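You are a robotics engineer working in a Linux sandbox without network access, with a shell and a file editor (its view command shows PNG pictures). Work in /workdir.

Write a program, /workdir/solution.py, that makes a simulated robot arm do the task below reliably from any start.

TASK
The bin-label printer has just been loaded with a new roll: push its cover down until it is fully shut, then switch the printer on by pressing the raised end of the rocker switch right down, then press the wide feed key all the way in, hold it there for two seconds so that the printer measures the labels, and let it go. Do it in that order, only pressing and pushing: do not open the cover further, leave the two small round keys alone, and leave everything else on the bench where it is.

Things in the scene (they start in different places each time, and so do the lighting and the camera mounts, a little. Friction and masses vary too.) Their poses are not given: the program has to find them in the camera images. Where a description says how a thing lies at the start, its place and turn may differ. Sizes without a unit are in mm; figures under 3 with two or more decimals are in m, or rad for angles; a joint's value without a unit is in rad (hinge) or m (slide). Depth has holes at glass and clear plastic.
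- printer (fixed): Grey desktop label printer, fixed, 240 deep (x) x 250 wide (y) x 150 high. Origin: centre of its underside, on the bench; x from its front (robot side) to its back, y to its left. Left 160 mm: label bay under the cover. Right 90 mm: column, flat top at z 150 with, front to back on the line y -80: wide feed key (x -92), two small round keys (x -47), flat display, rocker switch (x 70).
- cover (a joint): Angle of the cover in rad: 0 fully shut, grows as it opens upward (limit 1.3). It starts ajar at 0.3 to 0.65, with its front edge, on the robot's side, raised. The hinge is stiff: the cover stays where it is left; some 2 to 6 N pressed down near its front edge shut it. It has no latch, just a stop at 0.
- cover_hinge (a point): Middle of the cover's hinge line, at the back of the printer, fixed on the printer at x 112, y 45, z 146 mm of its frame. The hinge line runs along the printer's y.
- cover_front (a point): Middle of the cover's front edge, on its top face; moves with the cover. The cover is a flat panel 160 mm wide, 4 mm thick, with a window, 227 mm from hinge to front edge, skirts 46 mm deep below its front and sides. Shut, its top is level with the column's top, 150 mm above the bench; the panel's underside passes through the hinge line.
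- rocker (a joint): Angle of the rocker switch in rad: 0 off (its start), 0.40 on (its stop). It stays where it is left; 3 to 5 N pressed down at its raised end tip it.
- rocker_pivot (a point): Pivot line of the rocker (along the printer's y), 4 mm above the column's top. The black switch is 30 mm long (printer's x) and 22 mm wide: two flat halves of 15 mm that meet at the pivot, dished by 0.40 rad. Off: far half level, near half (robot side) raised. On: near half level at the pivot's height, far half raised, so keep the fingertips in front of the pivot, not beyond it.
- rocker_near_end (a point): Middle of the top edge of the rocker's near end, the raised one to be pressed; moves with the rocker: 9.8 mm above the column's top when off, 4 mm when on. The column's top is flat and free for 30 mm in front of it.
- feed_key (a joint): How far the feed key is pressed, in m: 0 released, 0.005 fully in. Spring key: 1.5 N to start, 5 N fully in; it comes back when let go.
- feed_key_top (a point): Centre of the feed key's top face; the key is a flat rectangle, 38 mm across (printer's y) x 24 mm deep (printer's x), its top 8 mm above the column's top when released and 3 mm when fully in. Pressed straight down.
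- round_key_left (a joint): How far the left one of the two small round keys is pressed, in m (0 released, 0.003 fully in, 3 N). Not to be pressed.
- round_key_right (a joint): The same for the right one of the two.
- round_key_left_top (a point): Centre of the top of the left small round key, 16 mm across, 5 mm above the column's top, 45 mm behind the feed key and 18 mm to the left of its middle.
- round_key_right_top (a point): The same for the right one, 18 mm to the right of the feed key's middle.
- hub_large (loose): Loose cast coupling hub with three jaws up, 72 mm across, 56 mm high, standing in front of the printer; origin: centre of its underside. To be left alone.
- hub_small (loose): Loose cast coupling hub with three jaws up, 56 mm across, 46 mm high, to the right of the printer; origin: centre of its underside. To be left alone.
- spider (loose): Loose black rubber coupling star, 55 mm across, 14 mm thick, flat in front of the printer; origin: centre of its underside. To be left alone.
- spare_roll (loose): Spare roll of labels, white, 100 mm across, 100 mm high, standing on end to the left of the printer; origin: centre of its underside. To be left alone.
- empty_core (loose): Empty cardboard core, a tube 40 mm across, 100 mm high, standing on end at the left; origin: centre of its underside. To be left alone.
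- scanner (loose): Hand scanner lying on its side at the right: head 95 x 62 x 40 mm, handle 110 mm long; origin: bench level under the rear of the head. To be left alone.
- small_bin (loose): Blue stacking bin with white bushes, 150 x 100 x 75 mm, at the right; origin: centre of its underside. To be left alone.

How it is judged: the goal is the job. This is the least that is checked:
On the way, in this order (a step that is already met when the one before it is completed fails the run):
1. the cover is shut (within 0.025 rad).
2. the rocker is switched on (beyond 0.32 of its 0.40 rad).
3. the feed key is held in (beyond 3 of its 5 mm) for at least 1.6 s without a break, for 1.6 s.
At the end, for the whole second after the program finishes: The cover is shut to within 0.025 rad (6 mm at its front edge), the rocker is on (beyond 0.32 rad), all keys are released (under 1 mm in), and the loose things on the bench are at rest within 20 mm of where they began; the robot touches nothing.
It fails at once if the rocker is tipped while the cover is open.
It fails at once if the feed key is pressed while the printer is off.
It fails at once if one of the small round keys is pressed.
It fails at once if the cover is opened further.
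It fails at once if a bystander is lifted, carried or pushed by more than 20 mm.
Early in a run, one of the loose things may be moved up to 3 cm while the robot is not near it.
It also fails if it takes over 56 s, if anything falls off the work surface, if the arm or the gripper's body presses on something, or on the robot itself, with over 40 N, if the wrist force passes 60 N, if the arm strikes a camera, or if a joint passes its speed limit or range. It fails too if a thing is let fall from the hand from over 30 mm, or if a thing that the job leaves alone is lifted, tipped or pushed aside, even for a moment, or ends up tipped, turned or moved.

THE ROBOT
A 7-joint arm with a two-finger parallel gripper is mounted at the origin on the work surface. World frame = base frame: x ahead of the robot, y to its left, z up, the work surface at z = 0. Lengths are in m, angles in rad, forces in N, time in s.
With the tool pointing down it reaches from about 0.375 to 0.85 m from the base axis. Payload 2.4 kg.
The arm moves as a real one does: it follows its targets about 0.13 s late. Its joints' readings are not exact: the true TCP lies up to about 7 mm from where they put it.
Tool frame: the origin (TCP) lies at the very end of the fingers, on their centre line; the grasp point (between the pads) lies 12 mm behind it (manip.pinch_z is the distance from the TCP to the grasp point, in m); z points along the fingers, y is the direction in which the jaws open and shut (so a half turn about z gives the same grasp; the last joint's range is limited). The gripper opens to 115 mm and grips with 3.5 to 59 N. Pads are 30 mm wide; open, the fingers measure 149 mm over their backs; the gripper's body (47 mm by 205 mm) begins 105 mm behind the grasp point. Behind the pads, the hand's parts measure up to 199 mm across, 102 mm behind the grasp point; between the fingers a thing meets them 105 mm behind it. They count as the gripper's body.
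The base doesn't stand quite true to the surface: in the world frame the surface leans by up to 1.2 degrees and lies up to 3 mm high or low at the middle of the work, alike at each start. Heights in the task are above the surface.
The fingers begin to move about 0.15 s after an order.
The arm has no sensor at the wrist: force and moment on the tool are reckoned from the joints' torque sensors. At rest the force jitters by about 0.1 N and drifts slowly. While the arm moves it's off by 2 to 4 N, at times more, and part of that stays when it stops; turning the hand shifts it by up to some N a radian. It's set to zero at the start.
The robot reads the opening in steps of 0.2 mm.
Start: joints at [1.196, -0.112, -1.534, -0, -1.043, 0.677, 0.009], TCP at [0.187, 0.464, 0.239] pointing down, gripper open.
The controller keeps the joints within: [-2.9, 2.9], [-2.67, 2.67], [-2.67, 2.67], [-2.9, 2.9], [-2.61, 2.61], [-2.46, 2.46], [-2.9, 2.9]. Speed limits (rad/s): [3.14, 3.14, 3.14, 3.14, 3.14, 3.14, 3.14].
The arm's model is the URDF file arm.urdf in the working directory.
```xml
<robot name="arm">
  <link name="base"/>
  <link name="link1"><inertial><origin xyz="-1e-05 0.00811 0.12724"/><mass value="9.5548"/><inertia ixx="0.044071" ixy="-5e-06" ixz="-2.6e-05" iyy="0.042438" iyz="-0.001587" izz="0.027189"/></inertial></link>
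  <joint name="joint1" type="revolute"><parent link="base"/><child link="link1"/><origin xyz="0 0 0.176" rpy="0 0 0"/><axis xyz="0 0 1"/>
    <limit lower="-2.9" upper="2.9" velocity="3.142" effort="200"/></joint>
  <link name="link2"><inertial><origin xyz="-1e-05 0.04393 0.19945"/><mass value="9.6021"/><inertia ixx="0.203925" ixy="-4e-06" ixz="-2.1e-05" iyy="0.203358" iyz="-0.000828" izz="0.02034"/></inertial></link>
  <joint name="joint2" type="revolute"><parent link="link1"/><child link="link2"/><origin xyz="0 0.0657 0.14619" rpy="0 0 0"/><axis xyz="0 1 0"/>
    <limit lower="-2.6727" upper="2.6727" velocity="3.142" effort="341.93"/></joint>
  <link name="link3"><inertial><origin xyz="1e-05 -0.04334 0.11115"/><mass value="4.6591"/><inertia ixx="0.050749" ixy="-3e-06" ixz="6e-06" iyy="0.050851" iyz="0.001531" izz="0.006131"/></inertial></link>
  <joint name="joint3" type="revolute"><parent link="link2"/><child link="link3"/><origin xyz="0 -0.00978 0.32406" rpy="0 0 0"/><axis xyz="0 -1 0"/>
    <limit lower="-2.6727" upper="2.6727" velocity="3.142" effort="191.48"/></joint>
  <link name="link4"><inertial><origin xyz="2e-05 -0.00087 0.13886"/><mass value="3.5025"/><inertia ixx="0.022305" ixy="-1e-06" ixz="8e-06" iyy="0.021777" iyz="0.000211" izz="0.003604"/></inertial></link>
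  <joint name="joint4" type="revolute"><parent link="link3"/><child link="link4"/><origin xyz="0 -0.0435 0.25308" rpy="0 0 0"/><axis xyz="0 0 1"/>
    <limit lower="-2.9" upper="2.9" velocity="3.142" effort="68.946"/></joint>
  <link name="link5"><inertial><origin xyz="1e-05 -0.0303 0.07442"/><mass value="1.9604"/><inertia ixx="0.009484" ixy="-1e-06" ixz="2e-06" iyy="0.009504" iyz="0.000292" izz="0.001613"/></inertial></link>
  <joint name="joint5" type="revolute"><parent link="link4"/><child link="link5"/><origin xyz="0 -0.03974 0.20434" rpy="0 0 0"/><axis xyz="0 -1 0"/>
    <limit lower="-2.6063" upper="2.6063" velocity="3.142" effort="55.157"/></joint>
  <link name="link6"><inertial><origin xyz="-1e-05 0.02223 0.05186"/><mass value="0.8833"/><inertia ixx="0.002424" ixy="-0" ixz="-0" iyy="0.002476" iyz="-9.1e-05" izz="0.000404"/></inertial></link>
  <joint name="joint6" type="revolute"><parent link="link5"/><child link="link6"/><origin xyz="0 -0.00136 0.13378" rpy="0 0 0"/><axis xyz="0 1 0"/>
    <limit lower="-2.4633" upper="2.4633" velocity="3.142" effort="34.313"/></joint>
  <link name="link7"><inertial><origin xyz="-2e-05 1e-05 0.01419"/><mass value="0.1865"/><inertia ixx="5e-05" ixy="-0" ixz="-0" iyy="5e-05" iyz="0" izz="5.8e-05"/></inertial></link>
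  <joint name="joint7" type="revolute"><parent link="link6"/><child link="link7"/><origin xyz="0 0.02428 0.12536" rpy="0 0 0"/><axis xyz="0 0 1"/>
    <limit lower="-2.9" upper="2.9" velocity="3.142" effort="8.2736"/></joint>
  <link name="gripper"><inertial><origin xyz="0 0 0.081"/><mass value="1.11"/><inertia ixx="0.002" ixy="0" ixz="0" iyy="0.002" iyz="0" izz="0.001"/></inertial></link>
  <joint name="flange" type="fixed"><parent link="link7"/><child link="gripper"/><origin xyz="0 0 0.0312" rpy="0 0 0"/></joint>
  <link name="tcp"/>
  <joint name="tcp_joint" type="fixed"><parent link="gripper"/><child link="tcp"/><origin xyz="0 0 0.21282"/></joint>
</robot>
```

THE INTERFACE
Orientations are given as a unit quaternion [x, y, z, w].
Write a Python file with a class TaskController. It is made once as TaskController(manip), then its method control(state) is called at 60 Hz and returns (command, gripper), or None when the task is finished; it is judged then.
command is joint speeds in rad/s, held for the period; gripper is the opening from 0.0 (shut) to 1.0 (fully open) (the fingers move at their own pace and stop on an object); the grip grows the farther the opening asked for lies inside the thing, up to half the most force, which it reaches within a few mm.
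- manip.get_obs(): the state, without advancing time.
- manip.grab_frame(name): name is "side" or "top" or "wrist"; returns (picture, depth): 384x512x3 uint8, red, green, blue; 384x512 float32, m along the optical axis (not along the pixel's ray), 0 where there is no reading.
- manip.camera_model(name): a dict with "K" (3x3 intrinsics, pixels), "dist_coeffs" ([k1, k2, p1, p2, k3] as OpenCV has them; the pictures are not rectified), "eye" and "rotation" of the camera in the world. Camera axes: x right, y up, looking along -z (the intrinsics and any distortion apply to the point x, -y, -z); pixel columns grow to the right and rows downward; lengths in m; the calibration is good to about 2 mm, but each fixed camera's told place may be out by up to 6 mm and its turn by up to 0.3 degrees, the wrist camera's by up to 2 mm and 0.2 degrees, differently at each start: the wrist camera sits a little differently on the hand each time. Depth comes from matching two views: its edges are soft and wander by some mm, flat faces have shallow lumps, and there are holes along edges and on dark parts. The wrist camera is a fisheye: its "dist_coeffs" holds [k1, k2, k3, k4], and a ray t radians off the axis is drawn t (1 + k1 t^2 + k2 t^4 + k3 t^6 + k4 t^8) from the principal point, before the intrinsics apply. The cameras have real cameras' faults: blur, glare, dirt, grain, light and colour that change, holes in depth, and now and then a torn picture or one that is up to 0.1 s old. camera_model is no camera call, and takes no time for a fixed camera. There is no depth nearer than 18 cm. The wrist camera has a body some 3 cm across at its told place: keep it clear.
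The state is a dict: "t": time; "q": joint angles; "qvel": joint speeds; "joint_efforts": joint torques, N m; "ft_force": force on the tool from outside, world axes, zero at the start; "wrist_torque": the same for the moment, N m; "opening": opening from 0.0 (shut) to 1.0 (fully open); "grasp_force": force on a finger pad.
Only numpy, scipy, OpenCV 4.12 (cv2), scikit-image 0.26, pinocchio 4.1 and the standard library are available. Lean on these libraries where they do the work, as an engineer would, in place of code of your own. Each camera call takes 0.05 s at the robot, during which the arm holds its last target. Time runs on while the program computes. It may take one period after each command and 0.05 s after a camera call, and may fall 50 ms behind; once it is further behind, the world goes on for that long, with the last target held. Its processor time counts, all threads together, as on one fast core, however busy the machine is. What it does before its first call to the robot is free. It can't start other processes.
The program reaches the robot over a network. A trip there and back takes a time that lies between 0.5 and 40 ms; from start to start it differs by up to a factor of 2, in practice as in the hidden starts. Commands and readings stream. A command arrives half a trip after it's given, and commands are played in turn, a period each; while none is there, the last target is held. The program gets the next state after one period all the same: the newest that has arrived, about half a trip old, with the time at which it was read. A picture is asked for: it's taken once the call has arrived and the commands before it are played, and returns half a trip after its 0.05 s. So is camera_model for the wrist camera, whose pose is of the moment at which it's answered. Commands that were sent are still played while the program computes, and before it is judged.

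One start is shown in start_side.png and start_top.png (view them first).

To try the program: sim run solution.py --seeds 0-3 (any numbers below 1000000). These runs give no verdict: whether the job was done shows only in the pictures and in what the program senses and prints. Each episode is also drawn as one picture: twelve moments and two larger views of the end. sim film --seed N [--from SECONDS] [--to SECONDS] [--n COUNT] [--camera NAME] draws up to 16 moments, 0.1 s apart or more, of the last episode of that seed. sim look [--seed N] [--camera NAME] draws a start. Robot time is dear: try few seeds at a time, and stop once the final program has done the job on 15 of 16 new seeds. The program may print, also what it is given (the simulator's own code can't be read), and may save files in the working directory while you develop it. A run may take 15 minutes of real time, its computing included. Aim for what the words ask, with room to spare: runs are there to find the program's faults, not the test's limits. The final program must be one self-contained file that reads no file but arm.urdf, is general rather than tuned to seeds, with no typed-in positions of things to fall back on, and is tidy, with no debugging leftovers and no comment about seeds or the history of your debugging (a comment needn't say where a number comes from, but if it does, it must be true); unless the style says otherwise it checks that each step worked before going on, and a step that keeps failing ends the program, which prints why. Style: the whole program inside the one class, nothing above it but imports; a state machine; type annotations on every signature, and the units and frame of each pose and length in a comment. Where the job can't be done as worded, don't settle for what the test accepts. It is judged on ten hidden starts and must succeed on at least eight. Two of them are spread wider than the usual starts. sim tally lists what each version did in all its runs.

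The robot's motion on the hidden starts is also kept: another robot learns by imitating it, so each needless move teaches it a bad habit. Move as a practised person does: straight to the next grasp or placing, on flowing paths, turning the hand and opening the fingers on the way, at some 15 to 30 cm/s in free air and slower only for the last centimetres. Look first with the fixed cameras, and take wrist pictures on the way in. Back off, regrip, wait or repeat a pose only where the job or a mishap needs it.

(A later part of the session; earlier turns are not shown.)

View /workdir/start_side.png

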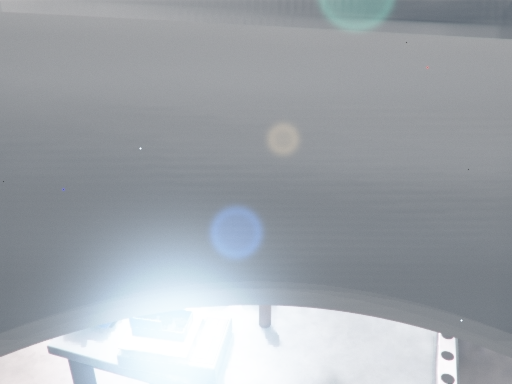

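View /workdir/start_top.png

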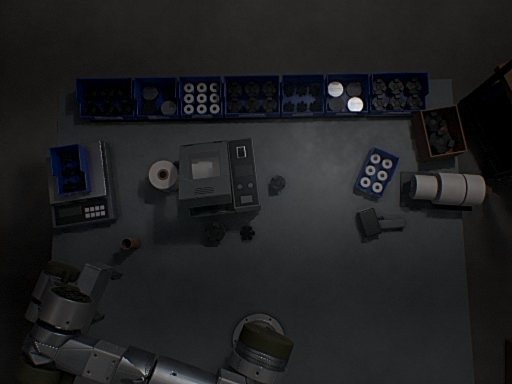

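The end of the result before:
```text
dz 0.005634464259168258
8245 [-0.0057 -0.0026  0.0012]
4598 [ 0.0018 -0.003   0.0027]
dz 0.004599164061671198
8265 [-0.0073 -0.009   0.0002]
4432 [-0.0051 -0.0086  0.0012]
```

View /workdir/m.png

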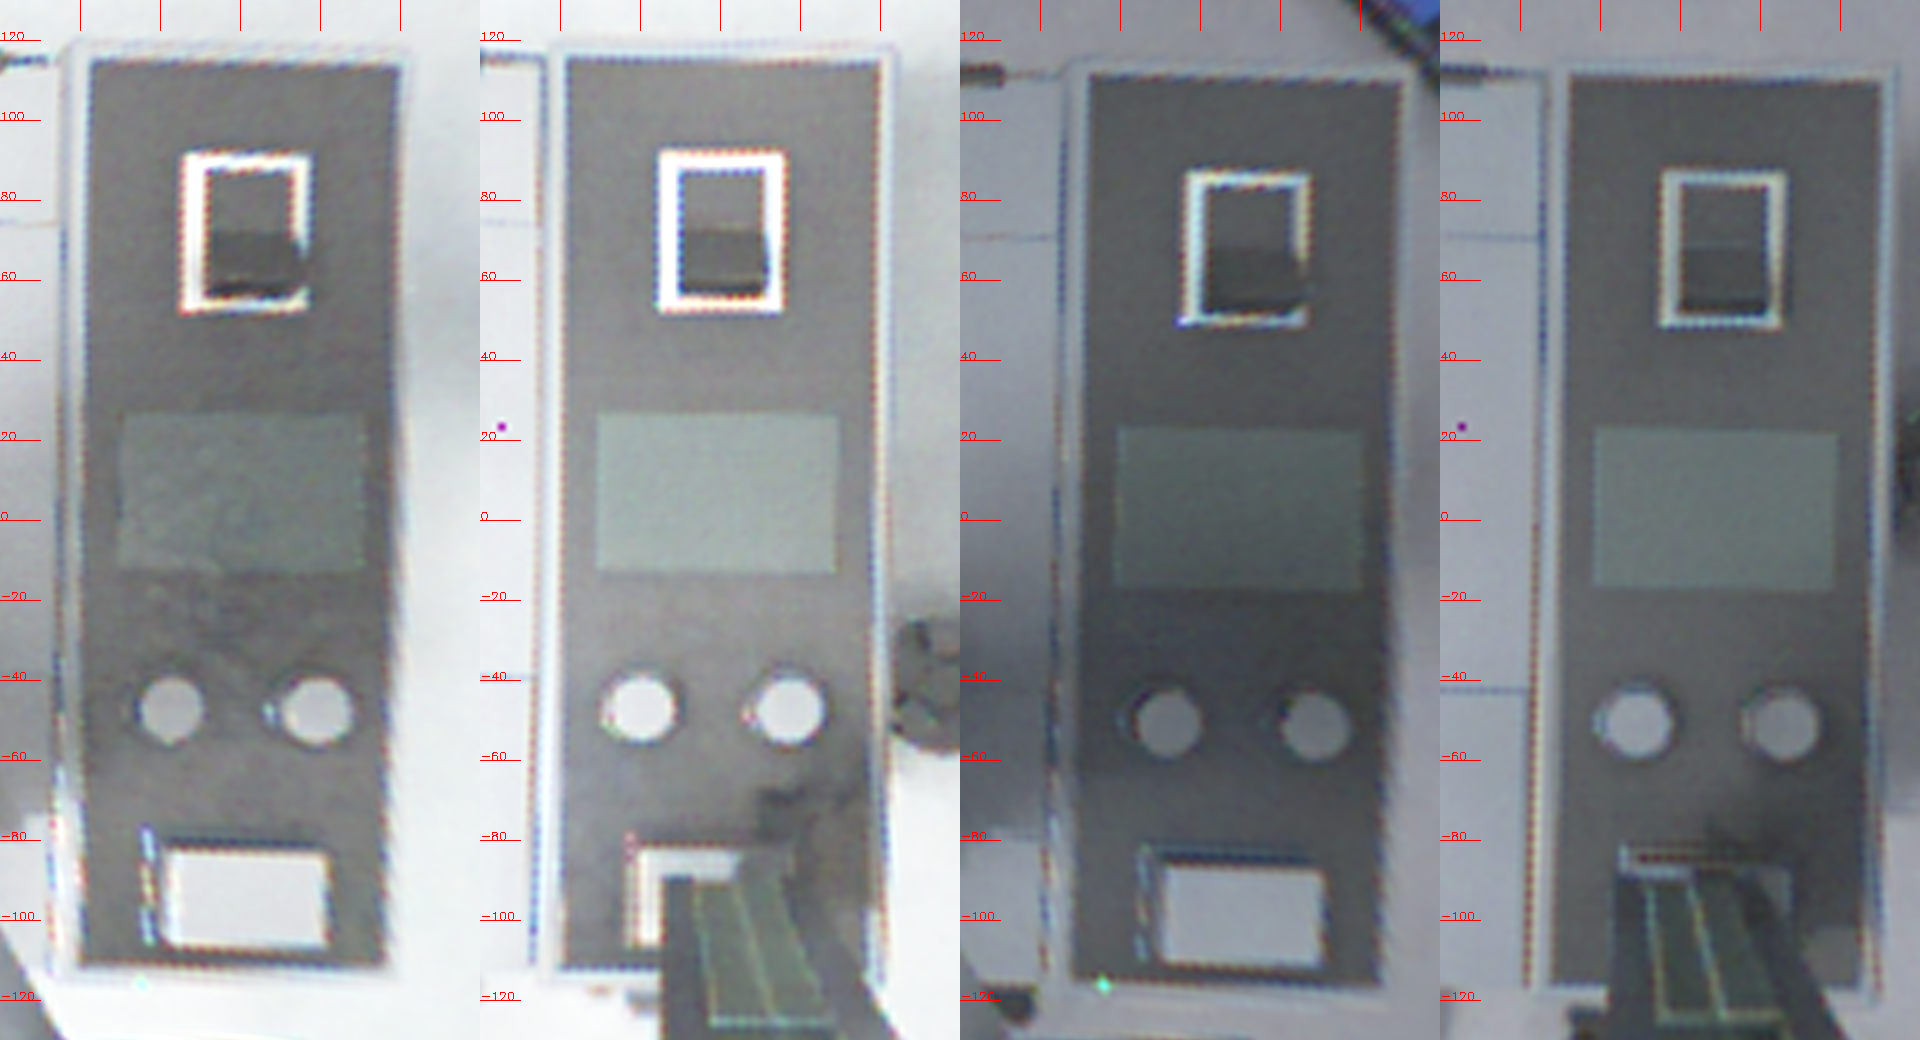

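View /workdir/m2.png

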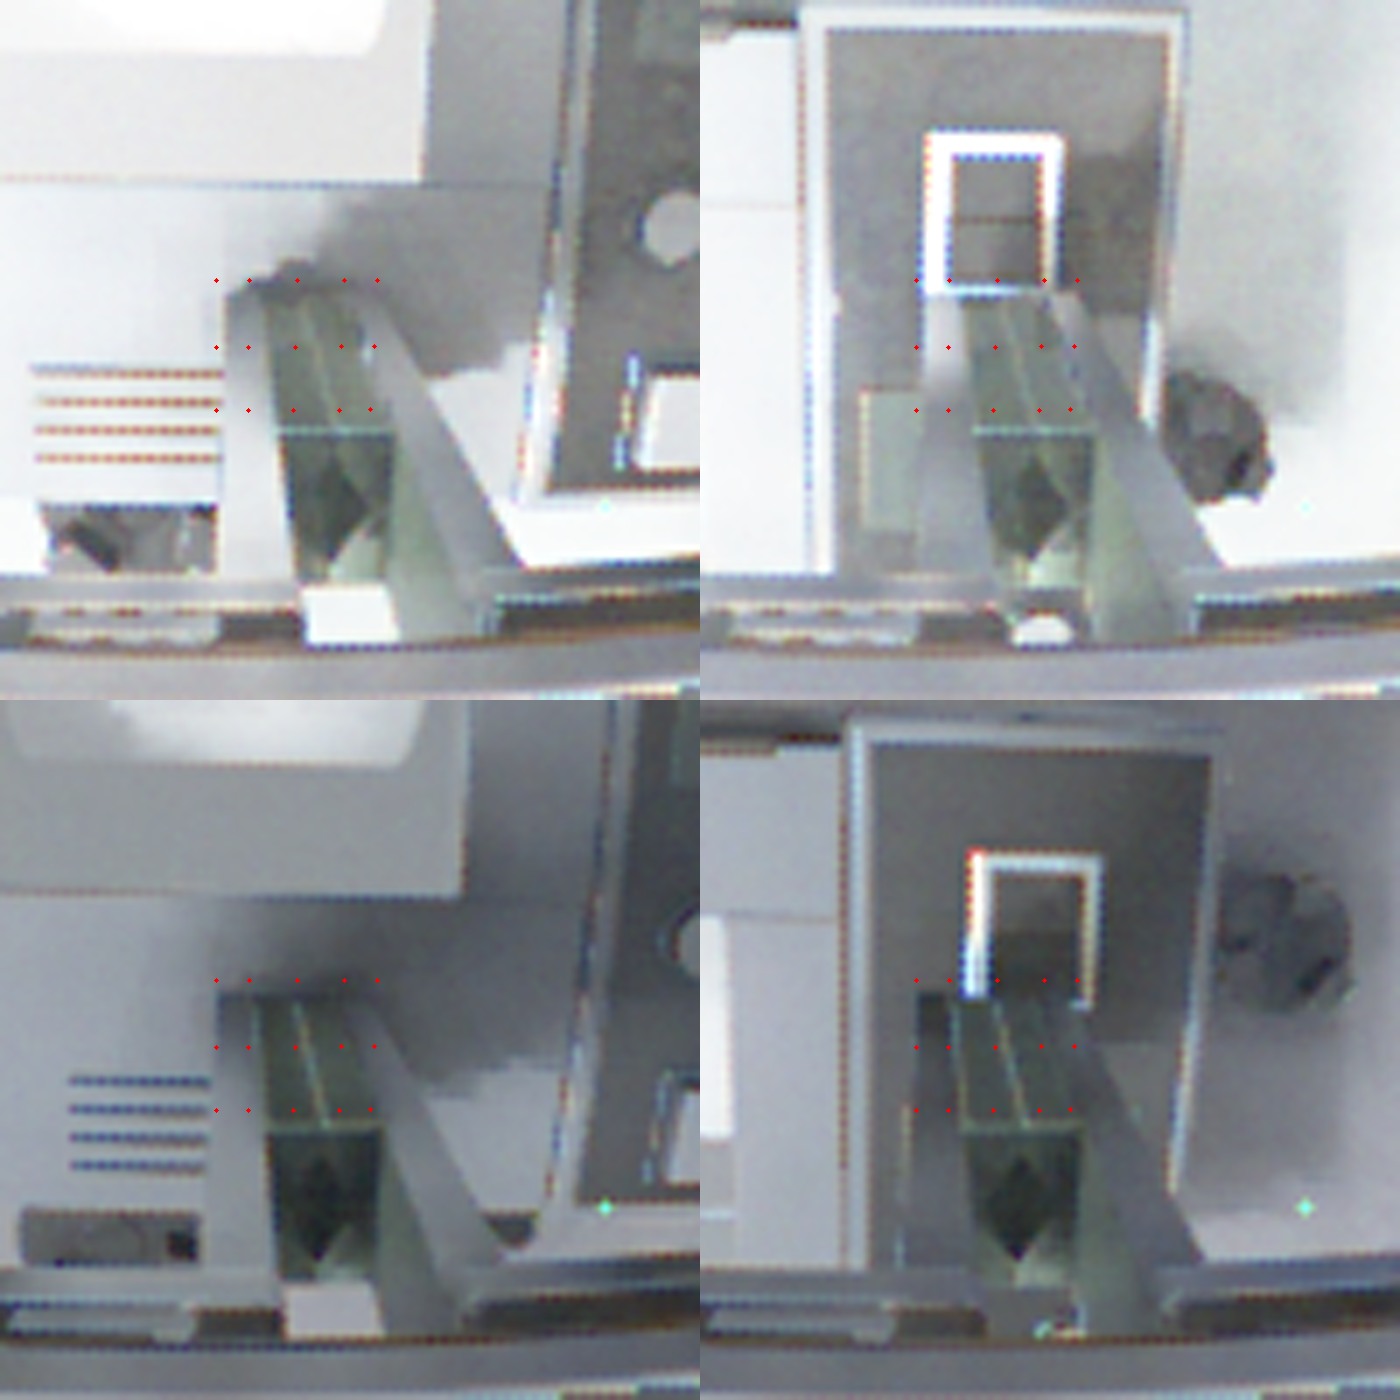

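```bash
cd /workdir; cat > solution.py <<'E'
from collections import deque
from typing import Any, Callable, Optional

import cv2
import numpy as np
import pinocchio as pin
from scipy.interpolate import BSpline
from scipy.optimize import least_squares
from scipy.spatial.transform import Rotation
from scipy.special import expit


class TaskController:
    """Shuts the printer's cover, switches the printer on and holds its feed key.

    A fixed camera finds the printer. The shut fingertips push the cover down along its arc;
    its stop gives the height of the printer's top, and the wrist camera then places the control
    panel relative to the hand. Each press goes on to a firm stop, whose height is checked.

    Units: m, rad, s, N. Frames:
      world   the robot's base frame, as the joint readings give it;
      deck    the printer's frame, lifted to the top of its column (x back, y left, z up);
      tool    origin at the TCP, z along the fingers.
    """

    # Robot
    PERIOD = 1 / 60  # s
    START_JOINTS = np.array([1.196, -0.112, -1.534, 0.0, -1.043, 0.677, 0.009])  # rad
    JOINT_SPEED = 2.0  # rad/s, the most that is commanded
    TOOL_IN_DECK = np.diag([-1.0, 1.0, -1.0])  # fingers down, wrist camera towards the back
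    TIP_HALF_DEPTH = 0.014  # m, tool x, from the TCP to the fingertips' edge
    OPEN_HALF_SPAN = 0.075  # m, tool y, from the TCP to the back of an open finger
    SHUT_HALF_SPAN = 0.017  # m, the same with the fingers shut
    SHUTTING_WAY = 0.25  # m of travel within which the fingers have shut

    # Printer: m, deck frame
    DECK_HEIGHT = 0.150  # above the bench
    HALF_DEPTH = 0.120
    HALF_WIDTH = 0.125
    COLUMN_EDGE_Y = -0.035  # where the column meets the cover
    PANEL_Y = -0.080  # centre line of the controls
    HINGE_X = 0.112
    COVER_LENGTH = 0.227
    COVER_PUSH_RADIUS = 0.200  # from the hinge to the fingertips' near edge
    COVER_PUSH_Y = 0.020  # near enough to the column for the wrist camera to see all of it
    ROCKER_PRESS_X = 0.0635 - TIP_HALF_DEPTH  # TCP: the fingertips end halfway along the near half
    ROCKER_OFF_Z, ROCKER_ON_Z = 0.0098, 0.004
    FEED_X = -0.092
    FEED_OUT_Z, FEED_IN_Z = 0.008, 0.003
    # The column's top as it looks, in drawing order:
    # (centre x, centre y, top z, half size x, half size y [m, deck], round, brightness [0 to 1])
    PANEL_LOOK = (
        (0.000, -0.080, 0.000, 0.114, 0.039, False, 0.30),  # dark inlay
        (0.005, -0.080, 0.000, 0.020, 0.030, False, 0.42),  # display
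        (0.070, -0.080, 0.001, 0.020, 0.016, False, 0.90),  # rocker's bezel
        (0.070, -0.080, 0.004, 0.015, 0.011, False, 0.25),  # rocker
        (-0.047, -0.062, 0.005, 0.008, 0.008, True, 0.55),  # round keys
        (-0.047, -0.098, 0.005, 0.008, 0.008, True, 0.55),
        (-0.092, -0.080, 0.008, 0.012, 0.019, False, 0.75),  # feed key
    )

    # Motion
    TRAVEL_SPEED = 0.27  # m/s
    COVER_SPEED = 0.12  # m/s, while pushing the cover
    PRESS_SPEED = 0.018  # m/s, over the last millimetres before a stop
    ACCELERATION = 0.6  # m/s^2, along the path
    SWERVE = 1.2  # m/s^2, across the path
    CLEARANCE = 0.020  # m, kept from the open cover on the way in
    COVER_LEAD = 0.15  # rad, by which the arc begins above the cover
    COVER_SLOW_Z = 0.016  # m, deck: from here down the cover's stop is expected
    KEY_SLOW_GAP = 0.004  # m above a control, where pressing begins
    HOP = 0.040  # m, deck z, of the handles that shape a hop between two presses
    PRESS_FORCE = 13.0  # N
    PRESS_GAIN = 0.002  # m/s per N that is lacking
    BUMP_FORCE = 25.0  # N, an unexpected contact on the way
    HOLD_TIME = 2.1  # s
    STOP_TOLERANCE = 0.0025  # m, on the height of a control's stop
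    TRIES = 3

    def __init__(self, manip: Any) -> None:
        self.manip = manip
        self.model = pin.buildModelFromUrdf("arm.urdf")
        self.data = self.model.createData()
        self.tcp_id = self.model.getFrameId("tcp")
        self.handlers: dict[str, Callable[[], None]] = {
            "find_printer": self._find_printer,
            "travel": self._travel,
            "press_cover": self._press_cover,
            "read_panel": self._read_panel,
            "press_rocker": self._press_rocker,
            "press_feed": self._press_feed,
            "hold_feed": self._hold_feed,
        }
        self.phase = "find_printer"
        self.after_travel = "done"
        self.phase_start = 0.0  # s
        self.failures: dict[str, int] = {}
        self.obs: dict[str, Any] = {}

        self.joints = self.START_JOINTS.copy()  # rad, the controller's target
        self.goal = self._tcp(self.joints)  # tool in world, as commanded
        self.path: deque[pin.SE3] = deque()  # tool in world, one pose for each period
        self.trail: deque[np.ndarray] = deque(maxlen=7)  # m, world: the latest TCP readings
        self.force_zero = np.zeros(3)  # N, world: the reading in free air

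        self.deck = pin.SE3.Identity()  # deck in world
        self.cover_angle = 0.0  # rad, at the start
        self.panel_fixes: list[np.ndarray] = []  # (x m, y m, yaw rad) corrections to the deck
        self.rocker_x = self.ROCKER_PRESS_X  # m, deck

    def control(self, state: dict[str, Any]) -> Optional[tuple[np.ndarray, float]]:
        """Runs the present state for one period; the fingers are kept shut throughout."""
        if self.phase == "done":
            return None
        self.obs = state
        self.trail.append(self._tcp(state["q"]).translation)
        self.handlers[self.phase]()
        return self._joint_speeds(), 0.0

    # ------------------------------------------------------------------ states

    def _find_printer(self) -> None:
        """Looks from above, and from the side if that keeps failing."""
        camera = "top" if self.failures.get(self.phase, 0) < self.TRIES - 1 else "side"
        found = self._locate_printer(camera)
        if found is not None:
            self.deck, self.cover_angle = found
            self._go_to_cover()
        elif not self._may_retry():
            print("Stopped: the fixed cameras do not show the printer.")
            self._enter("done")

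    def _travel(self) -> None:
        """Plays the planned path and learns the force reading of free air on the way."""
        force = self.obs["ft_force"]
        if self.after_travel != "done" and self._elapsed() > 0.5:
            if np.linalg.norm(force) > self.BUMP_FORCE:
                if self.after_travel == "press_cover" and self._tip()[2] < 2 * self.COVER_SLOW_Z:
                    self._enter("press_cover")
                else:
                    self._give_up("the hand ran into something")
                return
            if self.after_travel != "press_cover":
                self.force_zero += 0.15 * (force - self.force_zero)
        self.goal = self.path.popleft()
        if not self.path:
            self._enter(self.after_travel)

    def _press_cover(self) -> None:
        """Pushes the cover to its stop, which lies level with the column's top."""
        if self._press():
            self.deck = self.deck * self._shift(0.0, 0.0, self._tip()[2], 0.0)
            self._enter("read_panel")
        elif self._tip()[2] < -1.5 * self.COVER_SLOW_Z or self._elapsed() > 6.0:
            self._give_up("the cover's stop was not felt")

    def _read_panel(self) -> None:
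        """With the hand at rest on the cover: checks that it is shut and places the controls."""
        picture, depth = self.manip.grab_frame("wrist")
        camera = self.manip.camera_model("wrist")
        gap = self._cover_gap(depth, camera)
        if gap is not None and gap > 0.004:
            if self._may_retry():
                self._enter("press_cover")
            else:
                self._give_up(f"the cover stays {gap * 1000:.0f} mm above the column")
            return
        fix = self._locate_panel(picture, camera)
        if fix is not None:
            for earlier in self.panel_fixes:
                if np.all(np.abs(fix - earlier) < [0.0015, 0.0015, 0.015]):
                    x, y, yaw = (fix + earlier) / 2
                    self.deck = self.deck * self._shift(x, y, 0.0, yaw)
                    self._go_to_rocker()
                    return
            self.panel_fixes.append(fix)
        if self._elapsed() > 3.0:
            self._give_up("the wrist camera does not show the control panel")

    def _press_rocker(self) -> None:
        """Presses the rocker's near end; it is on if the stop lies at the pivot's height."""
        error = self._stop_error(self.ROCKER_ON_Z)
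        if error is None:
            return
        if abs(error) < self.STOP_TOLERANCE:
            self._go_to_feed()
        elif self._may_retry():
            # Too high: the fingertips reach beyond the pivot. Too low: they fell short of the end.
            self.rocker_x -= 0.004 * np.sign(error)
            self._go_to_rocker()
        else:
            self._give_up(f"the rocker's stop is {error * 1000:+.1f} mm from where 'on' lies")

    def _press_feed(self) -> None:
        """Presses the feed key to its stop."""
        error = self._stop_error(self.FEED_IN_Z)
        if error is None:
            return
        if abs(error) < self.STOP_TOLERANCE:
            self._enter("hold_feed")
        elif self._may_retry():
            self._go_to_feed()
        else:
            self._give_up(f"the feed key's stop is {error * 1000:+.1f} mm from fully in")

    def _hold_feed(self) -> None:
        """Keeps the key on its stop, then lets it go."""
        self._press()
        if self._tip()[2] > self.FEED_IN_Z + self.STOP_TOLERANCE:
            if self._may_retry():
                self._enter("press_feed")
            else:
                self._give_up("the feed key does not stay in")
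        elif self._elapsed() >= self.HOLD_TIME:
            print("Done: cover shut, printer on, feed key held and let go.")
            self._lift_off()

    # ------------------------------------------------------------------ transitions

    def _enter(self, phase: str) -> None:
        self.phase = phase
        self.phase_start = self.obs["t"]

    def _elapsed(self) -> float:
        """Time in the present state, s."""
        return self.obs["t"] - self.phase_start

    def _may_retry(self) -> bool:
        """Counts a failure of the present state; True while it has tries left."""
        self.failures[self.phase] = self.failures.get(self.phase, 0) + 1
        return self.failures[self.phase] < self.TRIES

    def _give_up(self, reason: str) -> None:
        print(f"Stopped: {reason}.")
        self._lift_off()

    def _go_to_cover(self) -> None:
        """One sweep: the lowest arch that clears the open cover, then down along the cover's arc."""
        start = self.deck.actInv(self.goal.translation)  # m, deck, as all points here
        angles = np.linspace(self.cover_angle + self.COVER_LEAD,
                             self.COVER_SLOW_Z / self.COVER_PUSH_RADIUS, 6)
        arc = np.column_stack([
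            self.HINGE_X + self.TIP_HALF_DEPTH - self.COVER_PUSH_RADIUS * np.cos(angles),
            np.full_like(angles, self.COVER_PUSH_Y),
            self.COVER_PUSH_RADIUS * np.sin(angles)])
        for rise in np.arange(0.02, 0.20, 0.01):
            level = max(arc[0, 2] + rise, start[2])
            leave = np.append(start[:2] + 0.15 * (arc[0, :2] - start[:2]), level)
            curve = self._curve(np.vstack([start, leave, np.append(arc[0, :2], level), arc]))
            on_arc = np.arange(len(curve)) >= np.argmin(np.linalg.norm(curve - arc[0], axis=1))
            if self._clears_cover(curve[~on_arc]):
                break
        speeds = np.where(on_arc, self.COVER_SPEED, self.TRAVEL_SPEED)
        self._follow(curve, speeds, self.PRESS_SPEED, "press_cover", np.count_nonzero(~on_arc))

    def _go_to_rocker(self) -> None:
        self._hop(self.rocker_x, self.ROCKER_OFF_Z, "press_rocker")

    def _go_to_feed(self) -> None:
        self._hop(self.FEED_X, self.FEED_OUT_Z, "press_feed")

    def _hop(self, x: float, top: float, then: str) -> None:
        """Arches over to just above the control whose top is at (x, PANEL_Y, top) m, deck."""
        start = self.deck.actInv(self.goal.translation)
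        end = np.array([x, self.PANEL_Y, top + self.KEY_SLOW_GAP])
        curve = self._curve(np.array([start, [*start[:2], self.HOP], [*end[:2], self.HOP], end]))
        self._follow(curve, np.full(len(curve), self.TRAVEL_SPEED), self.PRESS_SPEED, then, len(curve))

    def _lift_off(self) -> None:
        """Rises clear of the printer and ends."""
        start = self.deck.actInv(self.goal.translation)
        curve = np.linspace(start, start + [0.0, 0.0, 0.05], 50)
        self._follow(curve, np.full(len(curve), self.TRAVEL_SPEED), 0.0, "done", 0)

    # ------------------------------------------------------------------ paths

    @staticmethod
    def _curve(handles: np.ndarray) -> np.ndarray:
        """Points of the cubic B-spline from the first handle to the last (m, in their frame)."""
        knots = np.concatenate([np.zeros(3), np.linspace(0, 1, len(handles) - 2), np.ones(3)])
        return BSpline(knots, handles, 3)(np.linspace(0, 1, 60 * len(handles)))

    @staticmethod
    def _way(curve: np.ndarray) -> np.ndarray:
        """Length of the curve up to each of its points, m."""
        return np.concatenate([[0.0], np.cumsum(np.linalg.norm(np.diff(curve, axis=0), axis=1))])

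    def _clears_cover(self, curve: np.ndarray) -> bool:
        """Whether fingers that shut along the curve (m, deck) stay clear of the open cover."""
        span = np.interp(self._way(curve), [0.0, self.SHUTTING_WAY],
                         [self.OPEN_HALF_SPAN, self.SHUT_HALF_SPAN])
        x, y, z = curve.T
        front = self.HINGE_X - self.COVER_LENGTH * np.cos(self.cover_angle)
        over = (np.abs(y) < self.HALF_WIDTH + span + self.CLEARANCE) & (x > front - span - self.CLEARANCE)
        cover = (self.HINGE_X - np.maximum(x - span, front)) * np.tan(self.cover_angle)
        return bool(np.all(z[over] > cover[over] + self.CLEARANCE))

    def _follow(self, curve: np.ndarray, speeds: np.ndarray, end_speed: float, then: str,
                turn_points: int) -> None:
        """Times the curve (m, deck) within its speed limits (m/s) and sets off along it.

        The hand turns square to the printer over the first turn_points points (0: no turn).
        """
        way = self._way(curve)
        steps = np.diff(way)
        tangents = np.gradient(curve, way, axis=0)
        bend = np.linalg.norm(np.gradient(tangents, way, axis=0), axis=1)  # 1/m
        speeds = np.minimum(speeds, np.sqrt(self.SWERVE / np.maximum(bend, 1e-6)))
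        speeds[0], speeds[-1] = 0.0, end_speed
        reach = 2 * self.ACCELERATION * way
        rising = reach + np.minimum.accumulate(speeds ** 2 - reach)
        falling = np.minimum.accumulate((speeds ** 2 + reach)[::-1])[::-1] - reach
        speeds = np.sqrt(np.maximum(np.minimum(rising, falling), 0.0))
        times = np.concatenate([[0.0], np.cumsum(2 * steps / (speeds[1:] + speeds[:-1]))])
        ticks = np.arange(self.PERIOD, times[-1] + self.PERIOD, self.PERIOD)
        points = np.column_stack([np.interp(ticks, times, axis) for axis in curve.T])

        turn = pin.log3(self.deck.rotation @ self.TOOL_IN_DECK @ self.goal.rotation.T)  # rad, world
        share = np.minimum(ticks / times[turn_points - 1], 1.0) if turn_points else np.zeros(len(ticks))
        self.path = deque(
            pin.SE3(pin.exp3(turn * s * s * (3 - 2 * s)) @ self.goal.rotation, self.deck.act(point))
            for s, point in zip(share, points))
        self.after_travel = then
        self._enter("travel")

    # ------------------------------------------------------------------ arm

    def _tcp(self, joints: np.ndarray) -> pin.SE3:
        """Tool in world for the joint angles (rad)."""
        pin.framesForwardKinematics(self.model, self.data, np.asarray(joints))
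        return self.data.oMf[self.tcp_id].copy()

    def _tip(self) -> np.ndarray:
        """The TCP as last read: m, deck."""
        return self.deck.actInv(self.trail[-1])

    @staticmethod
    def _shift(x: float, y: float, z: float, yaw: float) -> pin.SE3:
        """A pose moved by (x, y, z) m and turned by yaw rad about z, in its parent's frame."""
        return pin.SE3(pin.exp3(np.array([0.0, 0.0, yaw])), np.array([x, y, z]))

    def _joint_speeds(self) -> np.ndarray:
        """The least joint speeds (rad/s) that bring the controller's target to the goal."""
        pose = self._tcp(self.joints)
        error = np.concatenate([self.goal.translation - pose.translation,
                                pin.log3(self.goal.rotation @ pose.rotation.T)])
        jacobian = pin.computeFrameJacobian(self.model, self.data, self.joints, self.tcp_id,
                                            pin.LOCAL_WORLD_ALIGNED)
        speeds = jacobian.T @ np.linalg.solve(jacobian @ jacobian.T + 1e-4 * np.eye(6), error) / self.PERIOD
        speeds /= max(1.0, np.abs(speeds).max() / self.JOINT_SPEED)
        self.joints = self.joints + speeds * self.PERIOD
        return speeds

    def _press(self) -> bool:
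        """Presses down for one period under force control; True once the tips rest on a stop."""
        up = self.deck.rotation[:, 2]
        force = (self.obs["ft_force"] - self.force_zero) @ up
        speed = np.clip(self.PRESS_GAIN * (self.PRESS_FORCE - force), -self.PRESS_SPEED, self.PRESS_SPEED)
        self.goal = pin.SE3(self.goal.rotation, self.goal.translation - up * speed * self.PERIOD)
        sinking = (self.trail[0] - self.trail[-1]) @ up  # m, over the last 0.1 s
        return bool(force > 0.8 * self.PRESS_FORCE and abs(sinking) < 0.0002)

    def _stop_error(self, height: float) -> Optional[float]:
        """Presses on. Once the press has ended: how far (m) above the height (m, deck) it did."""
        error = self._tip()[2] - height
        ended = self._press() or error < -3 * self.STOP_TOLERANCE or self._elapsed() > 4.0
        return error if ended else None

    # ------------------------------------------------------------------ fixed cameras

    def _locate_printer(self, name: str) -> Optional[tuple[pin.SE3, float]]:
        """Deck in world and the cover's angle (rad), by fitting the printer's shape to depth."""
        depths = np.sort([self.manip.grab_frame(name)[1][::2, ::2] for _ in range(3)], axis=0)
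        depth = np.where(depths[0] > 0, depths[1], depths[2])
        camera = self.manip.camera_model(name)
        rows, columns = 2.0 * np.indices(depth.shape)
        rays = cv2.undistortPoints(np.dstack([columns, rows]).reshape(-1, 1, 2),
                                   camera["K"], camera["dist_coeffs"]).reshape(*depth.shape, 2)
        local = np.dstack([rays[..., 0], -rays[..., 1], -np.ones_like(depth)]) * depth[..., None]
        points = local @ Rotation.from_quat(camera["rotation"]).as_matrix().T + camera["eye"]  # m, world
        radius = np.hypot(points[..., 0], points[..., 1])
        in_reach = (depth > 0) & (points[..., 0] > 0.1) & (radius > 0.2) & (radius < 1.0)

        low = points[in_reach & (np.abs(points[..., 2]) < 0.04)][::3]
        if len(low) < 200:
            return None
        bench = self._fit_plane(low)
        heights = points[..., 2] - points[..., :2] @ bench[:2] - bench[2]  # m above the bench
        usable = in_reach & (heights < 0.31)
        tall = cv2.morphologyEx((usable & (heights > 0.125)).astype(np.uint8), cv2.MORPH_OPEN, np.ones((2, 2)))
        _, labels, stats, _ = cv2.connectedComponentsWithStats(tall)
        for label in 1 + np.argsort(-stats[1:, cv2.CC_STAT_AREA])[:3]:
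            blob = points[(labels == label) & usable][:, :2]
            if len(blob) < 200:
                break
            centre, _, degrees = cv2.minAreaRect(blob.astype(np.float32))
            near = usable & (np.linalg.norm(points[..., :2] - centre, axis=2) < 0.2)
            shape = self._fit_shape(points[near][:, :2], heights[near], centre, np.radians(degrees))
            if shape is not None:
                x, y, yaw, angle, extra = shape
                lean = pin.exp3(np.array([bench[1], -bench[0], 0.0]))
                origin = np.array([x, y, bench @ [x, y, 1.0] + self.DECK_HEIGHT + extra])
                return pin.SE3(lean, origin) * self._shift(0.0, 0.0, 0.0, yaw), angle
        return None

    @staticmethod
    def _fit_plane(points: np.ndarray) -> np.ndarray:
        """(a, b, c) of the plane z = a x + b y + c that most of the points (m) lie in."""
        design = np.column_stack([points[:, :2], np.ones(len(points))])
        inliers = np.ones(len(points), bool)
        for tolerance in (0.015, 0.008, 0.005, 0.005):
            plane = np.linalg.lstsq(design[inliers], points[inliers, 2], rcond=None)[0]
            inliers = np.abs(design @ plane - points[:, 2]) < tolerance
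        return plane

    def _fit_shape(self, places: np.ndarray, heights: np.ndarray, centre: tuple[float, float],
                   side_yaw: float) -> Optional[np.ndarray]:
        """The printer's shape (see _shape_error) that explains the heights, or None if none does.

        centre (m, world) and side_yaw (rad, world) are those of a box around the tall points.
        """
        guesses = [np.array([*centre, side_yaw + quarter * np.pi / 2, angle, 0.0])
                   for quarter in range(4) for angle in (0.3, 0.45, 0.6)]
        errors = [np.abs(self._shape_error(guess, places, heights)).mean() for guess in guesses]
        fit = least_squares(self._shape_error, guesses[np.argmin(errors)], args=(places, heights),
                            loss="cauchy", f_scale=0.005, x_scale=[1, 1, 8, 8, 1], max_nfev=25)
        explained = np.mean(np.abs(fit.fun[heights > 0.135]) < 0.010)
        plausible = 0.15 < fit.x[3] < 0.9 and abs(fit.x[4]) < 0.015
        return fit.x if explained > 0.6 and plausible else None

    def _shape_error(self, shape: np.ndarray, places: np.ndarray, heights: np.ndarray) -> np.ndarray:
        """Modelled less seen height above the bench (m) at the places (x, y in m, world).

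        shape: the printer's x, y (m, world) and yaw (rad), the cover's angle (rad) and a height
        error (m). Everything lower than the floor counts as floor, which hides the loose things.
        """
        floor, soft = 0.12, 0.002  # m
        x0, y0, yaw, angle, extra = shape
        x, y = ((places - [x0, y0]) @ [[np.cos(yaw), -np.sin(yaw)], [np.sin(yaw), np.cos(yaw)]]).T
        inside = expit((self.HALF_DEPTH - x) / soft) * expit((self.HALF_WIDTH - np.abs(y)) / soft)
        left = expit((y - self.COLUMN_EDGE_Y) / soft)
        column = (1 - left) * expit((x + self.HALF_DEPTH) / soft)
        cover = left * expit((x - self.HINGE_X + self.COVER_LENGTH * np.cos(angle)) / soft)
        top = self.DECK_HEIGHT + extra - floor
        slope = np.maximum(self.HINGE_X - x, 0.0) * np.tan(angle)
        return floor + inside * (column * top + cover * (top + slope)) - np.maximum(heights, floor)

    # ------------------------------------------------------------------ wrist camera

    def _camera_in_deck(self, camera: dict[str, Any]) -> pin.SE3:
        """The camera in the deck frame, with OpenCV's axes (x right, y down, z ahead)."""
        rotation = Rotation.from_quat(camera["rotation"]).as_matrix() @ np.diag([1.0, -1.0, -1.0])
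        return self.deck.actInv(pin.SE3(rotation, np.asarray(camera["eye"], float)))

    def _project(self, x: np.ndarray, y: np.ndarray, camera: dict[str, Any]) -> tuple[np.ndarray, np.ndarray]:
        """Wrist pixels and depths (m) of the grid of points (x, y, 0) in m, deck; rows follow x."""
        pose = self._camera_in_deck(camera)
        grid = np.stack(np.meshgrid(x, y, [0.0], indexing="ij"), axis=-1).reshape(-1, 3)
        local = (grid - pose.translation) @ pose.rotation
        pixels = cv2.fisheye.distortPoints((local[:, :2] / local[:, 2:])[:, None],
                                           camera["K"], camera["dist_coeffs"])
        return pixels.reshape(len(x), len(y), 2).astype(np.float32), local[:, 2].reshape(len(x), len(y))

    def _cover_gap(self, depth: np.ndarray, camera: dict[str, Any]) -> Optional[float]:
        """Height (m) of the cover's front part over the column beside it; None without depth."""
        eye_height = self._camera_in_deck(camera).translation[2]
        heights = []
        for y in (np.linspace(-0.020, 0.000, 10), np.linspace(-0.100, -0.055, 20)):  # m, deck
            pixels, expected = self._project(np.linspace(-0.090, -0.010, 30), y, camera)
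            seen = cv2.remap(depth, pixels, None, cv2.INTER_NEAREST)
            if np.mean(seen > 0) < 0.2:
                return None
            heights.append(eye_height * (1 - np.median((seen / expected)[seen > 0])))
        return float(heights[0] - heights[1])

    def _locate_panel(self, picture: np.ndarray, camera: dict[str, Any]) -> Optional[np.ndarray]:
        """The true deck in the present one as (x m, y m, yaw rad); None if the panel is not seen.

        The picture is flattened on to the deck at 1 mm a pixel and matched with a drawing.
        """
        pixel = 0.001  # m
        half, search = np.array([118, 43]), 28  # pixels: the drawing's half size, the search's reach
        x, y = (pixel * np.arange(-n, n + 1) for n in half + search)
        pixels, _ = self._project(x, y + self.PANEL_Y, camera)
        grey = cv2.cvtColor(picture, cv2.COLOR_RGB2GRAY).astype(np.float32)
        view = self._contrast(cv2.remap(grey, pixels, None, cv2.INTER_LINEAR))
        drawing = self._contrast(self._draw_panel(x, y + self.PANEL_Y, self._camera_in_deck(camera).translation))
        drawing = drawing[search:-search, search:-search]

        middle = half[::-1].astype(float)  # (column, row) of the drawing's centre
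        best_score, warp = -1.0, np.zeros((2, 3), np.float32)
        for degrees in np.arange(-6.0, 6.1, 1.5):
            turn = cv2.getRotationMatrix2D(tuple(middle), degrees, 1.0)
            scores = cv2.matchTemplate(view, cv2.warpAffine(drawing, turn, drawing.shape[::-1]),
                                       cv2.TM_CCOEFF_NORMED)
            _, score, _, corner = cv2.minMaxLoc(scores)
            if score > best_score:
                turn[:, 2] += corner
                best_score, warp = score, turn.astype(np.float32)
        try:
            score, warp = cv2.findTransformECC(drawing, view, warp, cv2.MOTION_EUCLIDEAN,
                                               (cv2.TERM_CRITERIA_COUNT | cv2.TERM_CRITERIA_EPS, 15, 1e-4), None, 1)
        except cv2.error:
            return None
        if score < 0.45:
            return None
        yaw = np.arctan2(warp[0, 1], warp[0, 0])
        dy, dx = pixel * (warp @ [*middle, 1.0] - middle - search)  # m, of the panel's centre
        return np.array([dx + self.PANEL_Y * np.sin(yaw), dy + self.PANEL_Y * (1 - np.cos(yaw)), yaw])

    def _draw_panel(self, x: np.ndarray, y: np.ndarray, eye: np.ndarray) -> np.ndarray:
        """The column's top on the grid x, y (m, deck) as seen from the eye (m, deck)."""
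        drawing = np.full((len(x), len(y)), 0.7, np.float32)
        for centre_x, centre_y, top, half_x, half_y, is_round, brightness in self.PANEL_LOOK:
            dx = (x + (eye[0] - x) * top / eye[2] - centre_x)[:, None]
            dy = (y + (eye[1] - y) * top / eye[2] - centre_y)[None, :]
            outside = np.hypot(dx, dy) - half_x if is_round else np.maximum(abs(dx) - half_x, abs(dy) - half_y)
            drawing += np.clip(0.5 - outside / (x[1] - x[0]), 0.0, 1.0) * (brightness - drawing)
        return drawing * 255

    @staticmethod
    def _contrast(grey: np.ndarray) -> np.ndarray:
        """Detail of a grey picture, freed of shading and evened out in strength."""
        detail = cv2.GaussianBlur(grey, (0, 0), 1.2) - cv2.GaussianBlur(grey, (0, 0), 4.0)
        strength = np.sqrt(cv2.GaussianBlur(detail * detail, (0, 0), 8.0))
        return detail / (strength + 0.5 * strength.mean() + 1e-6)
E
cat > off.py <<'E'
import pickle,numpy as np,time,pinocchio as pin,cv2
from solution import TaskController as T
np.set_printoptions(precision=4,suppress=True,linewidth=150)
class M:
    def __init__(s,d): s.d=d;s.i=0
    def grab_frame(s,n): s.i+=1;return s.d[n][s.i%len(s.d[n])]
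    def camera_model(s,n): return s.d[n+'_m']
for n in range(12):
    d=pickle.load(open(f'data/cap_{n:02d}.pkl','rb'));c=T(M(d))
    for cam in('top','side'):
        t=time.process_time();r=c._locate_printer(cam);t=time.process_time()-t
        print(n,cam,None if r is None else np.r_[r[0].translation,pin.rpy.matrixToRpy(r[0].rotation),r[1]],round(t,2))
for f in('-21','311'):
    d=pickle.load(open(f'data/proto_{f}.pkl','rb'));c=T(None);P=pin.SE3(d['P'])
    P=P*c._shift(0,0,P.actInv(c._tcp(d['pics'][1][2]['q']).translation)[2],0)
    for off in([0,0,0,0],[.015,-.012,0,.05],[-.018,.015,0,-.06]):
      for i in(1,2,4):
        (im,z),m,st=d['pics'][i];c.deck=P*c._shift(*off)
        t=time.process_time();x=c._locate_panel(im,m);g=c._cover_gap(z,m);t=time.process_time()-t
        Q=P.actInv(c.deck*c._shift(x[0],x[1],0,x[2]))
        print(f,i,x,Q.act(np.array([.07,-.08,0])),Q.act(np.array([-.092,-.08,0])),g,round(t,3))
E
python off.py
```

```text
0 top [ 0.5581  0.106   0.156  -0.0058 -0.0102  0.2264  0.5092] 0.28
0 side None 0.02
1 top [ 0.4743  0.3115  0.1489 -0.0041 -0.0059  0.811   0.4113] 0.21
1 side None 0.14
2 top [ 0.5066 -0.0207  0.1522 -0.0032 -0.0073 -0.0504  0.5903] 0.26
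2 side None 0.06
3 top [ 0.5131 -0.0496  0.1498 -0.0056 -0.0089 -0.2026  0.338 ] 0.3
3 side None 0.03
4 top [ 0.5773  0.0658  0.1511  0.0026 -0.0105 -0.6144  0.3228] 0.17
4 side None 0.07
5 top [ 0.5337  0.1815  0.1471 -0.0067 -0.0063  0.3126  0.5263] 0.14
5 side None 0.02
6 top [ 0.5591 -0.1199  0.1567 -0.008  -0.0103 -0.1153  0.6433] 0.13
6 side None 0.02
7 top [ 0.5209  0.1665  0.1516 -0.0045 -0.0119 -0.0105  0.4151] 0.15
7 side None 0.03
8 top [ 0.5472  0.1349  0.1566 -0.0045 -0.0074  0.0677  0.6141] 0.14
8 side None 0.02
9 top [ 0.5276  0.0352  0.1561 -0.005  -0.0088 -0.024   0.5527] 0.16
9 side None 0.02
10 top [ 0.5088 -0.0959  0.1514  0.0003 -0.008  -0.1172  0.4829] 0.13
10 side None 0.01
11 top [ 0.5262  0.0936  0.1541 -0.0012 -0.0069 -0.5374  0.3499] 0.15
11 side None 0.01
-21 1 [ 0.0024  0.0005 -0.0156] [ 0.0711 -0.0806 -0.    ] [-0.0909 -0.0781 -0.    ] -0.0005176532905035842 0.146
-21 2 [ 0.0024  0.0004 -0.0155] [ 0.0711 -0.0806 -0.    ] [-0.0909 -0.0781 -0.    ] -0.0008539052065193751 0.127
-21 4 [ 0.002   0.0007 -0.0103] [ 0.0711 -0.0801 -0.    ] [-0.0909 -0.0784 -0.    ] -0.0008011200986989479 0.134
-21 1 [-0.0122  0.0131 -0.0658] [ 0.0709 -0.0806  0.    ] [-0.0911 -0.078   0.    ] -0.0005556941926186272 0.142
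-21 2 [-0.0122  0.0131 -0.0657] [ 0.0709 -0.0806  0.    ] [-0.0911 -0.078   0.    ] -0.0006529826781021598 0.124
-21 4 [-0.0125  0.0134 -0.0607] [ 0.071 -0.08   0.   ] [-0.091  -0.0783  0.    ] -0.0008574866600453506 0.145
-21 1 [ 0.0214 -0.0134  0.0449] [ 0.0714 -0.0807 -0.    ] [-0.0906 -0.0782 -0.    ] -0.00016552061985761635 0.145
-21 2 [ 0.0214 -0.0134  0.045 ] [ 0.0714 -0.0807 -0.    ] [-0.0906 -0.0782 -0.    ] -0.0002795020922771123 0.134
-21 4 [ 0.021  -0.0132  0.0501] [ 0.0714 -0.0801 -0.    ] [-0.0906 -0.0785 -0.    ] -0.0010122728482636221 0.135
311 1 [-0.0012 -0.0088 -0.0229] [ 0.067  -0.0904 -0.    ] [-0.095  -0.0867 -0.    ] -0.000872971214800791 0.131
311 2 [-0.0012 -0.0088 -0.0229] [ 0.067  -0.0904  0.    ] [-0.095  -0.0867  0.    ] -0.0010044408384745282 0.139
311 4 [-0.0015 -0.0089 -0.0196] [ 0.0669 -0.0903 -0.    ] [-0.0951 -0.0871 -0.    ] -0.0011859036077635752 0.126
311 1 [-0.0161  0.0041 -0.0733] [ 0.0668 -0.0904  0.    ] [-0.0951 -0.0866  0.    ] -0.0011408569324586671 0.131
311 2 [-0.0161  0.0041 -0.0733] [ 0.0668 -0.0904 -0.    ] [-0.0951 -0.0866 -0.    ] -0.0013068409473301346 0.15
311 4 [-0.0165  0.004  -0.0697] [ 0.0667 -0.0902  0.    ] [-0.0953 -0.087   0.    ] -0.0011279734428747473 0.143
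311 1 [ 0.0184 -0.0228  0.0377] [ 0.0672 -0.0904 -0.    ] [-0.0947 -0.0868 -0.    ] -0.00024793679530859907 0.188
311 2 [ 0.0185 -0.0228  0.0377] [ 0.0672 -0.0904 -0.    ] [-0.0947 -0.0868 -0.    ] -0.0003509470824588981 0.204
311 4 [ 0.0181 -0.0229  0.0405] [ 0.0671 -0.0903 -0.    ] [-0.0949 -0.0872 -0.    ] -0.0008404082170006817 0.206
```

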